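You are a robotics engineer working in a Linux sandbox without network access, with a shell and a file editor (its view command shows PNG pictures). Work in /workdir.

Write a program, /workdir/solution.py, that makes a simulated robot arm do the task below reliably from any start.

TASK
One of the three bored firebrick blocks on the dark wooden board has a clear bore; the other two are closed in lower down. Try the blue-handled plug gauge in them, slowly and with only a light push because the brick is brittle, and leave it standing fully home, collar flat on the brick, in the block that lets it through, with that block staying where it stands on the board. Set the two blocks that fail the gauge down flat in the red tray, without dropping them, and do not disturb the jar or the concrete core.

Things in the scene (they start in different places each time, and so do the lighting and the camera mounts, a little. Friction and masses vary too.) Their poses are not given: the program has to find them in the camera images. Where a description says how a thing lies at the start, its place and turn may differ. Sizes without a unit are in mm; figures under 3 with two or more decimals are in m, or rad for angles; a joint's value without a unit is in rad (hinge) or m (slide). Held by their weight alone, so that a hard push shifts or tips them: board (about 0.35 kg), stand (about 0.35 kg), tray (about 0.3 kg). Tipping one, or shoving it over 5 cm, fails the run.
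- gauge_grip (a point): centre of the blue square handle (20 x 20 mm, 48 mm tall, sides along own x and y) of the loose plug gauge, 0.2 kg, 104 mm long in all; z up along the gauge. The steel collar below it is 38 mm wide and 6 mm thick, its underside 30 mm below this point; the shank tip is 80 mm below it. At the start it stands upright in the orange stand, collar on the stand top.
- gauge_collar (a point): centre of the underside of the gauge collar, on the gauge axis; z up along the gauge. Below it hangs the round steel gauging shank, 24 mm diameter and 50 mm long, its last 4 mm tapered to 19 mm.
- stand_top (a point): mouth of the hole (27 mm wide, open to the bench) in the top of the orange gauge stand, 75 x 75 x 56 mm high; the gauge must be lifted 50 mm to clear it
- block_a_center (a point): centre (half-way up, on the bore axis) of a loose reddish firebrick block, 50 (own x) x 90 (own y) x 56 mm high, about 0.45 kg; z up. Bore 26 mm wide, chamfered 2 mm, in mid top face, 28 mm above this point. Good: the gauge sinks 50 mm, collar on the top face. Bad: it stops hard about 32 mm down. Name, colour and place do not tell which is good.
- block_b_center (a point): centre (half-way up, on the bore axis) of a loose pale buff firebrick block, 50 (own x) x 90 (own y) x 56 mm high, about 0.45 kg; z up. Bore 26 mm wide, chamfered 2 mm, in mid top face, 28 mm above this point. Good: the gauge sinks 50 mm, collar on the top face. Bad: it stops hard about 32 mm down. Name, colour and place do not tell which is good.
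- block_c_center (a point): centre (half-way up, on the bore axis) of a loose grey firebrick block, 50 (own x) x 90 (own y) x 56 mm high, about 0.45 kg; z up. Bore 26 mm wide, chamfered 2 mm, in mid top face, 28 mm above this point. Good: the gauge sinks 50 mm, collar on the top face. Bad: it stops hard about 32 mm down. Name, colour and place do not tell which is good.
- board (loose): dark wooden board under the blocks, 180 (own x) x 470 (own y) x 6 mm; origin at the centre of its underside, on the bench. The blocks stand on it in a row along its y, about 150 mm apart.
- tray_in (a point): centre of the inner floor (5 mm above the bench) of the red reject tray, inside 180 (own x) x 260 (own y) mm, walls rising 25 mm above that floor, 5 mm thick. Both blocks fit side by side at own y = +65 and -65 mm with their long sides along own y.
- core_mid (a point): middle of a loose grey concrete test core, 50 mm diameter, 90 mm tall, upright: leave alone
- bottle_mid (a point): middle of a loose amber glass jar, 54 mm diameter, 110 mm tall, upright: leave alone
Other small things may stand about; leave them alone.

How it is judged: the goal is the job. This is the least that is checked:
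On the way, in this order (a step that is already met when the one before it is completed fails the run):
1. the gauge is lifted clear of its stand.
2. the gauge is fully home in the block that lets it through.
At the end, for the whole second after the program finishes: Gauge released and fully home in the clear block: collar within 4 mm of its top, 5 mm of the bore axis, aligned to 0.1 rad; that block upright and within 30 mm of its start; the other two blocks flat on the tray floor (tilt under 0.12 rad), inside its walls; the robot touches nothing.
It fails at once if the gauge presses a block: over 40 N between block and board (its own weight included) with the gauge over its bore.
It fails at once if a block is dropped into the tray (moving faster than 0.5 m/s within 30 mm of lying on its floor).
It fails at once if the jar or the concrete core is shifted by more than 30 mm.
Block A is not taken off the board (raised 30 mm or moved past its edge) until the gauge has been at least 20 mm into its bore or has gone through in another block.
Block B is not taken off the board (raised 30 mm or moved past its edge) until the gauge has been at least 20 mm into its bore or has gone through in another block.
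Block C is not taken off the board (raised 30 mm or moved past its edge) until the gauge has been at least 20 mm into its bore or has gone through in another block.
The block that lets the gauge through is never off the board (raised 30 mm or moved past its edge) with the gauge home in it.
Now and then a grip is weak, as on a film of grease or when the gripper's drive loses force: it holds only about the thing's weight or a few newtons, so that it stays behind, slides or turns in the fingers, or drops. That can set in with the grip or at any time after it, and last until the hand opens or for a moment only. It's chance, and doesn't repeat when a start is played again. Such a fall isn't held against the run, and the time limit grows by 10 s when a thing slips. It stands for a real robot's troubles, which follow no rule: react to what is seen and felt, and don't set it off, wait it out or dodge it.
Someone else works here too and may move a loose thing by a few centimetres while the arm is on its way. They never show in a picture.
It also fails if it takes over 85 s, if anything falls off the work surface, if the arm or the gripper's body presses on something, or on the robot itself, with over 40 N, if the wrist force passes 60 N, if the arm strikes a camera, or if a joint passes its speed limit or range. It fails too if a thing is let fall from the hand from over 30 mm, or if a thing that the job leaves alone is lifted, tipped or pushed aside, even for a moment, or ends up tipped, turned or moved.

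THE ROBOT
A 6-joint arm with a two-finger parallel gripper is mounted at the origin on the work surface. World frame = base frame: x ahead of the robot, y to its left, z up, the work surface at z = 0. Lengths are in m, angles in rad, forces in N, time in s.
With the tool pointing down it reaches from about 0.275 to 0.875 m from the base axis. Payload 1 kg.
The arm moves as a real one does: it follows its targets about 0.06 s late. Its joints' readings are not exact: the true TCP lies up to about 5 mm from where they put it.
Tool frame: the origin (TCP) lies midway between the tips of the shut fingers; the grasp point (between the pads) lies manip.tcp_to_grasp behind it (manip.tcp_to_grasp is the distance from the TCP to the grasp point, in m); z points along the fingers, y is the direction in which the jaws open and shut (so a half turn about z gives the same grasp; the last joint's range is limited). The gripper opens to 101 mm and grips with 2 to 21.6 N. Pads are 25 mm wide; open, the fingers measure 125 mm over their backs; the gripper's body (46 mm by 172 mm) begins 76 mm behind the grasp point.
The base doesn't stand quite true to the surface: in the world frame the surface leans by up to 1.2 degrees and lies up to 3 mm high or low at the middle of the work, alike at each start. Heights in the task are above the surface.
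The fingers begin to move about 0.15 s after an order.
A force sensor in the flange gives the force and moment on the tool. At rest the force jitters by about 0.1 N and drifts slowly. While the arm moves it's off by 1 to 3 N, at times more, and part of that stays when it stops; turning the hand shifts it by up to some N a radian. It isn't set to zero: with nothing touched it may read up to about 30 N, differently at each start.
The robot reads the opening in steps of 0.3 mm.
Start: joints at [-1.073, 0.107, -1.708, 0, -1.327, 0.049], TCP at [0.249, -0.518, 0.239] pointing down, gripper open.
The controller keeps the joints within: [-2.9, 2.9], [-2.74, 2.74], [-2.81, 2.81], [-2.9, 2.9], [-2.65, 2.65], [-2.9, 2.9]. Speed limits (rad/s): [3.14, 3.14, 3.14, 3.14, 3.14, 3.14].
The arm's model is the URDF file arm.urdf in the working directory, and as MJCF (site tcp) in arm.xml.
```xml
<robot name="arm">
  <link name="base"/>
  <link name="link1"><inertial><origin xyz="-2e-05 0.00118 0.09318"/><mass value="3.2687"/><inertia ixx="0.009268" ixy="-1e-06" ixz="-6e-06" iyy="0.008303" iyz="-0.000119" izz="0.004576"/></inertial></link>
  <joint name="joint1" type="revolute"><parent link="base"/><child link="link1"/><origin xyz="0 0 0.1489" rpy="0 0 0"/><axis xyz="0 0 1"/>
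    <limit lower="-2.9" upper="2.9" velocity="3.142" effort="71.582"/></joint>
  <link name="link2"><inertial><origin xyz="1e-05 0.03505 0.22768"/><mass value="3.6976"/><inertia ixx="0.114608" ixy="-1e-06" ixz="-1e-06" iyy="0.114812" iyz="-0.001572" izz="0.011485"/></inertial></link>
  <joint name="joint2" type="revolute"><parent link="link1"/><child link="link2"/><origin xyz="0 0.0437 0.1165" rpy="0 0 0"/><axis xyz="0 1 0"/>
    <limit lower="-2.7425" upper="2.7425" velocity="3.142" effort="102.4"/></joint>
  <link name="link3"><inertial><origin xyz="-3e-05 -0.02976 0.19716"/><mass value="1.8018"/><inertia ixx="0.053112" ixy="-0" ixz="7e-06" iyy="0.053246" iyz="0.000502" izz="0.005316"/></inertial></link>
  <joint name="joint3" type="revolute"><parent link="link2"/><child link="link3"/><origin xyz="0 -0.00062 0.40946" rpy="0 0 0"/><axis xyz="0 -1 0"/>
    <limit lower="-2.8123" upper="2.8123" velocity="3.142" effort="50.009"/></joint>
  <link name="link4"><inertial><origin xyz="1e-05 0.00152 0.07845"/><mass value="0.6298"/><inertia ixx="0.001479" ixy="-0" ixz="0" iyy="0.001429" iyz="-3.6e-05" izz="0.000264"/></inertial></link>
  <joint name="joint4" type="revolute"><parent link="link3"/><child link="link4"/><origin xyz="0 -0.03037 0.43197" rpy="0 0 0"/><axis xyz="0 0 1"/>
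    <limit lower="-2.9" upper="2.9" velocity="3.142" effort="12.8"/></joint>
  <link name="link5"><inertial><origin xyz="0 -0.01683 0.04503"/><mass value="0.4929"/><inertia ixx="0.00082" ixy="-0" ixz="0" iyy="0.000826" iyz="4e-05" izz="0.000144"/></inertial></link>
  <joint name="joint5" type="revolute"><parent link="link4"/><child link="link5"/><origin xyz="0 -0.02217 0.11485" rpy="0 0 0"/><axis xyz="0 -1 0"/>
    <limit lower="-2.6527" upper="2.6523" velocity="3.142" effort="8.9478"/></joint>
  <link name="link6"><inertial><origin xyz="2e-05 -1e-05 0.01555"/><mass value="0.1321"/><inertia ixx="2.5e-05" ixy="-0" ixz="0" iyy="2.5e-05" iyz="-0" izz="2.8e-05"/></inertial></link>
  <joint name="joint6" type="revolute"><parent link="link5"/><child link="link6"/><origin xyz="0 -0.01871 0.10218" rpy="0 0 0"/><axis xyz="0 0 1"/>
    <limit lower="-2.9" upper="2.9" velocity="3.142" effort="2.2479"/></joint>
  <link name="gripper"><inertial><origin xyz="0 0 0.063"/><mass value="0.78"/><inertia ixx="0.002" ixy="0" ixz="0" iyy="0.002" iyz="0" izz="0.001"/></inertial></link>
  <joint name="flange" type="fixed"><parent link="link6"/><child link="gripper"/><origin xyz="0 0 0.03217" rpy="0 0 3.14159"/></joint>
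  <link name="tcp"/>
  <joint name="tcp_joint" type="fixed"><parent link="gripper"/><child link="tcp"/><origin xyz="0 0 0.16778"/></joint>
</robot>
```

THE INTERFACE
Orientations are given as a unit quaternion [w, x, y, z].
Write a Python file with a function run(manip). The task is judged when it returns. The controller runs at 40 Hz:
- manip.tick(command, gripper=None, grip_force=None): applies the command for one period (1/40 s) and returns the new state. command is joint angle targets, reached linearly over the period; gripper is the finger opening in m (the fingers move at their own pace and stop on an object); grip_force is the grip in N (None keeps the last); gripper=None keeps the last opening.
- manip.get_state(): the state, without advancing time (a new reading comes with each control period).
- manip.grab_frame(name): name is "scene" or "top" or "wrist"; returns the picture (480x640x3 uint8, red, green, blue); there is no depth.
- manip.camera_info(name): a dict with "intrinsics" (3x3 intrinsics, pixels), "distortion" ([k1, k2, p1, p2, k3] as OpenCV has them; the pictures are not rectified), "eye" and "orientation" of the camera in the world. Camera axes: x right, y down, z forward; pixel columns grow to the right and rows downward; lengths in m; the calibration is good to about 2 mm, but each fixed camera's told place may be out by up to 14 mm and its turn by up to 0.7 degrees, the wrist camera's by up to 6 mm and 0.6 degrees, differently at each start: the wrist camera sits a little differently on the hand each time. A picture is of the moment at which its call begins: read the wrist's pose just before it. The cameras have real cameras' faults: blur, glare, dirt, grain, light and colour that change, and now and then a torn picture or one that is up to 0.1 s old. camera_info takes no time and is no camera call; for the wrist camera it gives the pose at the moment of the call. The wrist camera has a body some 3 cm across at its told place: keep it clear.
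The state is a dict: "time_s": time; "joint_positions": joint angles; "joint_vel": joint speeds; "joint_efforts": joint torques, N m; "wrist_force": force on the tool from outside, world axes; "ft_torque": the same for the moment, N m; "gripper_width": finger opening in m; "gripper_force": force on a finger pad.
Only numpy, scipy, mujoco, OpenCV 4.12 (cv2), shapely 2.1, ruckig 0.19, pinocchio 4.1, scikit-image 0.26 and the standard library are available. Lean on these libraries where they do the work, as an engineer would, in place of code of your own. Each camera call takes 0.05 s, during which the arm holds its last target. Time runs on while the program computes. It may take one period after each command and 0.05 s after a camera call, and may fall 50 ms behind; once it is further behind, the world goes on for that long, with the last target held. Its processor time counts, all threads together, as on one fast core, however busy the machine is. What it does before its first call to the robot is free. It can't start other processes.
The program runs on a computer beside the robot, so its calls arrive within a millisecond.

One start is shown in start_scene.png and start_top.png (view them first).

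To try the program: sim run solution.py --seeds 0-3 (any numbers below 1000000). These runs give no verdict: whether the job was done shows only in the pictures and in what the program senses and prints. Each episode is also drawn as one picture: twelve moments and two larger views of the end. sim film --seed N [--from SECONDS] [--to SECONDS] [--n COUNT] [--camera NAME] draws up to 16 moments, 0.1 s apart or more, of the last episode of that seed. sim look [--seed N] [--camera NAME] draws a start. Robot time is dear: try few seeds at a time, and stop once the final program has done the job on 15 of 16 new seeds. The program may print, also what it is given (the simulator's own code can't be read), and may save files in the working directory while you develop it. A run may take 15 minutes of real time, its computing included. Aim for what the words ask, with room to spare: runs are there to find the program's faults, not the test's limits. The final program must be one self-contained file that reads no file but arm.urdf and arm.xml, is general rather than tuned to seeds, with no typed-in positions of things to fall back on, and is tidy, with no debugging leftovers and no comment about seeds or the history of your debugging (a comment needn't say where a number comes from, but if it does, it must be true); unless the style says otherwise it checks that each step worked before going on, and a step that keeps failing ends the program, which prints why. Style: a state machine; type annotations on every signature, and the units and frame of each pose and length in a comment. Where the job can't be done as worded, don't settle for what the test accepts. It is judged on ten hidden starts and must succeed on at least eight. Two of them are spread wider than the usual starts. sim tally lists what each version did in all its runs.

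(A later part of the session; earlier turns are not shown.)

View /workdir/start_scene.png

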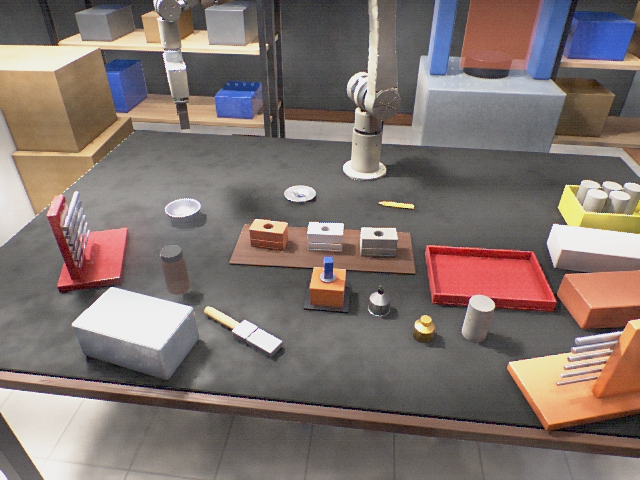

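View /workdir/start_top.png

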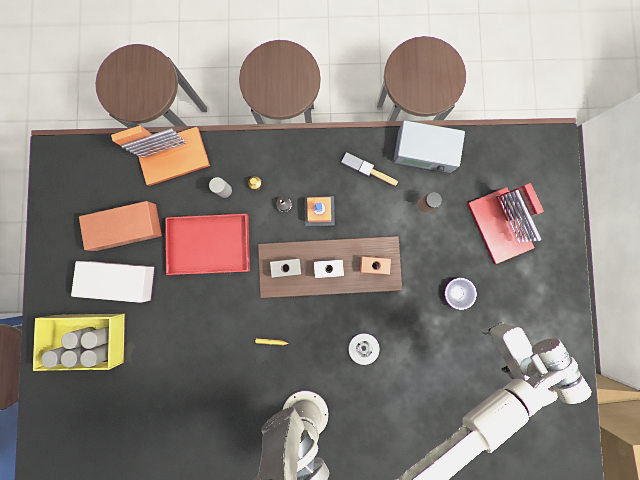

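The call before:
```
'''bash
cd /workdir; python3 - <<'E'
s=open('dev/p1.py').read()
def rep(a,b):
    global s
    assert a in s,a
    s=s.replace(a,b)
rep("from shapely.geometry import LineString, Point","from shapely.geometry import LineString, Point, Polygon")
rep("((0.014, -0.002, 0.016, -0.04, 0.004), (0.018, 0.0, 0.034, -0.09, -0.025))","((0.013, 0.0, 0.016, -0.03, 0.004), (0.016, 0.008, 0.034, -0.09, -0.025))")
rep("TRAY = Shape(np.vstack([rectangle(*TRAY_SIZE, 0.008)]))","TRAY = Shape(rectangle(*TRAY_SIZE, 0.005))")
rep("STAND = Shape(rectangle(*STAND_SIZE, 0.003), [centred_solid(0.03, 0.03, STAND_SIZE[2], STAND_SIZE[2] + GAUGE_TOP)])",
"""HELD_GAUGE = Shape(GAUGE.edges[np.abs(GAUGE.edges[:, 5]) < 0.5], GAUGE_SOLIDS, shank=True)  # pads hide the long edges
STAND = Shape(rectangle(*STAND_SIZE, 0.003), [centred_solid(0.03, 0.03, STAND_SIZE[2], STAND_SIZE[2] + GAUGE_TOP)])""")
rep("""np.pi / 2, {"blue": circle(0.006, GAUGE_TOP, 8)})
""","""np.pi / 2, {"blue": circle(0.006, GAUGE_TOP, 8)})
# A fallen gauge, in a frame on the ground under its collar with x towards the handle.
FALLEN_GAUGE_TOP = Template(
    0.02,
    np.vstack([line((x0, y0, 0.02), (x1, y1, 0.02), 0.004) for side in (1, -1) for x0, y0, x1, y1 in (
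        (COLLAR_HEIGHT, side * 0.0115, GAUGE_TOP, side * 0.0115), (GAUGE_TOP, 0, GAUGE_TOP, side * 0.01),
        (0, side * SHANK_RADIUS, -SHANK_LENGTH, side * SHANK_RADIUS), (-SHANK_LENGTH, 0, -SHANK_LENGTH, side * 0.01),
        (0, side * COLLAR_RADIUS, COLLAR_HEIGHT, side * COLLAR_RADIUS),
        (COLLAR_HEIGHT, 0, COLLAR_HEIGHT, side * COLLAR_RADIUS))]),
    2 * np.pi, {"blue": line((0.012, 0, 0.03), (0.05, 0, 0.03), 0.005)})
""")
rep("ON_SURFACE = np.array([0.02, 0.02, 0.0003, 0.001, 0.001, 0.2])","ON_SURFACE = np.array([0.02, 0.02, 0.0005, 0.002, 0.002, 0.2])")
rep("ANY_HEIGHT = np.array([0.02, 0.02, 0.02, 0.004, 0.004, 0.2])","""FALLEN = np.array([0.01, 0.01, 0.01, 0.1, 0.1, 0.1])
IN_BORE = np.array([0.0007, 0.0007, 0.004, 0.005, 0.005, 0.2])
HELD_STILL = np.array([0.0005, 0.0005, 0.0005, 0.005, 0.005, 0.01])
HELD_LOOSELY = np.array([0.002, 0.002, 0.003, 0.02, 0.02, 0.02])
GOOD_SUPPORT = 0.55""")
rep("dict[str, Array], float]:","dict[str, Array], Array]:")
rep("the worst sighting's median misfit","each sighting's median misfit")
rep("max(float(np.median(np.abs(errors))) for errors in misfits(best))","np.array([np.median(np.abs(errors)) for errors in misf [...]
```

View /workdir/pics/m0.png

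```text
seed 3: ran (44.4 s, 1.85 s of it while the program computed)
  peaks (forces smoothed over 0.04 s; joint_speed as a share of its limit): {'wrist_N': 7.38, 'joint_speed': 0.69}; upsets: ['tray was moved 25 mm at 7.4 s']
  printed:
      9.1 s  the held thing has moved 15 mm and 0.04 rad in the fingers
     10.7 s  LIFT_GAUGE: the grip is weak
     20.6 s  the gauge stops 27 mm down in the first block
     21.6 s  the held thing has moved 9 mm and 0.03 rad in the fingers
     23.1 s  LIFT_GAUGE: the grip is weak
     30.9 s  the gauge stops -1 mm down in the middle block
     30.9 s  TRY_BORE: that is neither home nor the depth of a closed bore
     34.5 s  the gauge stops -0 mm down in the middle block
     34.5 s  TRY_BORE: that is neither home nor the depth of a closed bore
     38.4 s  the gauge stops -0 mm down in the middle block
     38.4 s  TRY_BORE: that is neither home nor the depth of a closed bore
     42.8 s  the gauge stops -0 mm down in the middle block
     42.8 s  TRY_BORE: that is neither home nor the depth of a closed bore
     42.8 s  giving up: TRY_BORE keeps failing (that is neither home nor the depth of a closed bore)
    record 0
seed 3 drawn, picture: /workdir/pics/film_4_3.png
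1 run
  0.0   SURVEY
  0.3   CALIBRATE
  2.5   sight first block 0.94 n=139 moved 11.5
  2.5   sight middle block 0.94 n=156 moved 11.6
  2.5   sight last block 0.97 n=123 moved 9.9
  4.3   sight first block 0.95 n=128 moved 2.5
  4.3   sight middle block 0.79 n=124 moved 1.7
  4.3   sight stand NONE
  5.7   sight stand 1.00 n=88 moved 9.0
  5.7   cal mount [0.7 0.1 0.5] [0.2 0.  0. ] surf [550.    0.    2.8] [0.7 0.3 0. ] [0.24 0.41 0.19 0.18 0.25 0.1 ]
  5.7   TAKE_GAUGE
  6.3   sight stand 1.00 n=100 moved 0.8
  6.3   best_fit 0.87 n=114 [649.2  -1.6  56.9] [ 0.8  0.1 18.2]
  8.5   LIFT_GAUGE
  9.1   still 0.28 n=29 [-0.1  0.1  0.1] [-0. -0.  0.]
  9.1   best_fit 0.70 n=77 [647.5  -1.   57.9] [ 2.5  1.5 17.8]
  9.1   ** the held thing has moved 15 mm and 0.04 rad in the fingers
 10.1   press False h=41.1
 10.7   ** LIFT_GAUGE: the grip is weak
 10.7   TAKE_GAUGE
 11.7   sight stand 1.00 n=94 moved 0.4
 11.7   best_fit 0.87 n=112 [647.5  -1.5  56.2] [ 0.8  0.1 17.8]
 13.8   LIFT_GAUGE
 14.5   still 0.71 n=51 [-0.5 -0.   0.1] [-0.1 -0.1  0. ]
 15.8   TRY_BORE
 17.1   still 0.43 n=38 [ 0.4 -0.2 -0.1] [0.  0.1 0. ]
 17.1   best_fit 0.87 n=66 [441.7   1.6 143.9] [ 0.5  0.5 17.7]
 17.1   sight first block 0.91 n=130 moved 0.5
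 20.4   press True h=84.5
 20.6   still 0.48 n=43 [ 0.3 -0.2 -0.1] [-0.   0.1  0. ]
 20.6   best_fit 0.80 n=63 [448.7 -20.9  86.4] [ 1.3  1.2 18.1]
 20.6   ** the gauge stops 27 mm down in the first block
 20.6   LIFT_GAUGE
 21.6   still 0.49 n=44 [ 0.3 -0.1 -0.1] [0.1 0.1 0.1]
 21.6   best_fit 0.80 n=68 [445.4 -18.9  91.8] [ 1.8  1.7 18.3]
 21.6   ** the held thing has moved 9 mm and 0.03 rad in the fingers
 22.6   press False h=76.4
 23.1   ** LIFT_GAUGE: the grip is weak
 23.1   TAKE_GAUGE
 24.0   sight first block 0.73 n=131 moved 2.2
 24.0   best_fit 0.60 n=98 [442.8 -18.2  83.8] [ 0.8 -0.  18.7]
 26.1   LIFT_GAUGE
 26.8   still 0.63 n=49 [ 0.2 -0.2 -0. ] [-0.1  0.1  0. ]
 26.8   best_fit 0.71 n=62 [441.1 -17.7  91.8] [-3.4 -2.6 18.6]
 27.8   TRY_BORE
 28.8   still 0.58 n=54 [-0.1 -0.2  0.1] [-0.1 -0.   0. ]
 28.8   best_fit 0.88 n=70 [ 457.7 -156.2  139.1] [-2.8 -2.4 19.3]
 28.8   sight middle block 0.78 n=102 moved 0.8
 30.7   press True h=112.5
 30.9   still 0.68 n=54 [-0.1 -0.2  0.2] [-0.2  0.   0. ]
 30.9   best_fit 0.82 n=64 [ 465.7 -180.5  111.2] [-0.7 -0.8 18.9]
 30.9   ** the gauge stops -1 mm down in the middle block
 30.9   ** TRY_BORE: that is neither home nor the depth of a closed bore
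 30.9   TRY_BORE
 32.3   still 0.72 n=57 [-0.2 -0.2  0.1] [-0.1  0.   0. ]
 32.3   sight middle block 0.77 n=128 moved 0.8
 34.3   press True h=112.2
 34.5   still 0.74 n=56 [-0.2 -0.2  0.1] [-0.2  0.   0. ]
 34.5   ** the gauge stops -0 mm down in the middle block
 34.5   ** TRY_BORE: that is neither home nor the depth of a closed bore
 34.5   TRY_BORE
 35.8   still 0.70 n=55 [-0.3 -0.2  0.1] [-0.2  0.   0. ]
 35.8   best_fit 0.76 n=66 [ 449.5 -133.1  140.6] [-2.9 -1.2 19.3]
 35.8   sight middle block 0.96 n=135 moved 0.1
 38.2   press True h=112.1
 38.4   still 0.65 n=54 [-0.2 -0.1  0.2] [-0.2  0.   0. ]
 38.4   best_fit 0.81 n=64 [ 465.5 -179.8  111.6] [-0.5 -0.3 18.8]
 38.4   ** the gauge stops -0 mm down in the middle block
 38.4   ** TRY_BORE: that is neither home nor the depth of a closed bore
 38.4   TRY_BORE
 39.9   still 0.67 n=52 [-0.2 -0.2  0.1] [-0.2  0.   0. ]
 39.9   best_fit 0.74 n=65 [ 445.7 -122.   140.2] [-3.2 -1.3 19. ]
 39.9   sight middle block 0.99 n=143 moved 0.4
 42.6   press True h=112.3
 42.8   still 0.70 n=56 [-0.2 -0.2  0.1] [-0.2  0.   0. ]
 42.8   best_fit 0.81 n=67 [ 466.1 -180.1  110.9] [-2.8 -1.8 19.4]
 42.8   ** the gauge stops -0 mm down in the middle block
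 42.8   ** TRY_BORE: that is neither home nor the depth of a closed bore
 42.8   ** giving up: TRY_BORE keeps failing (that is neither home nor the depth of a closed bore)
```

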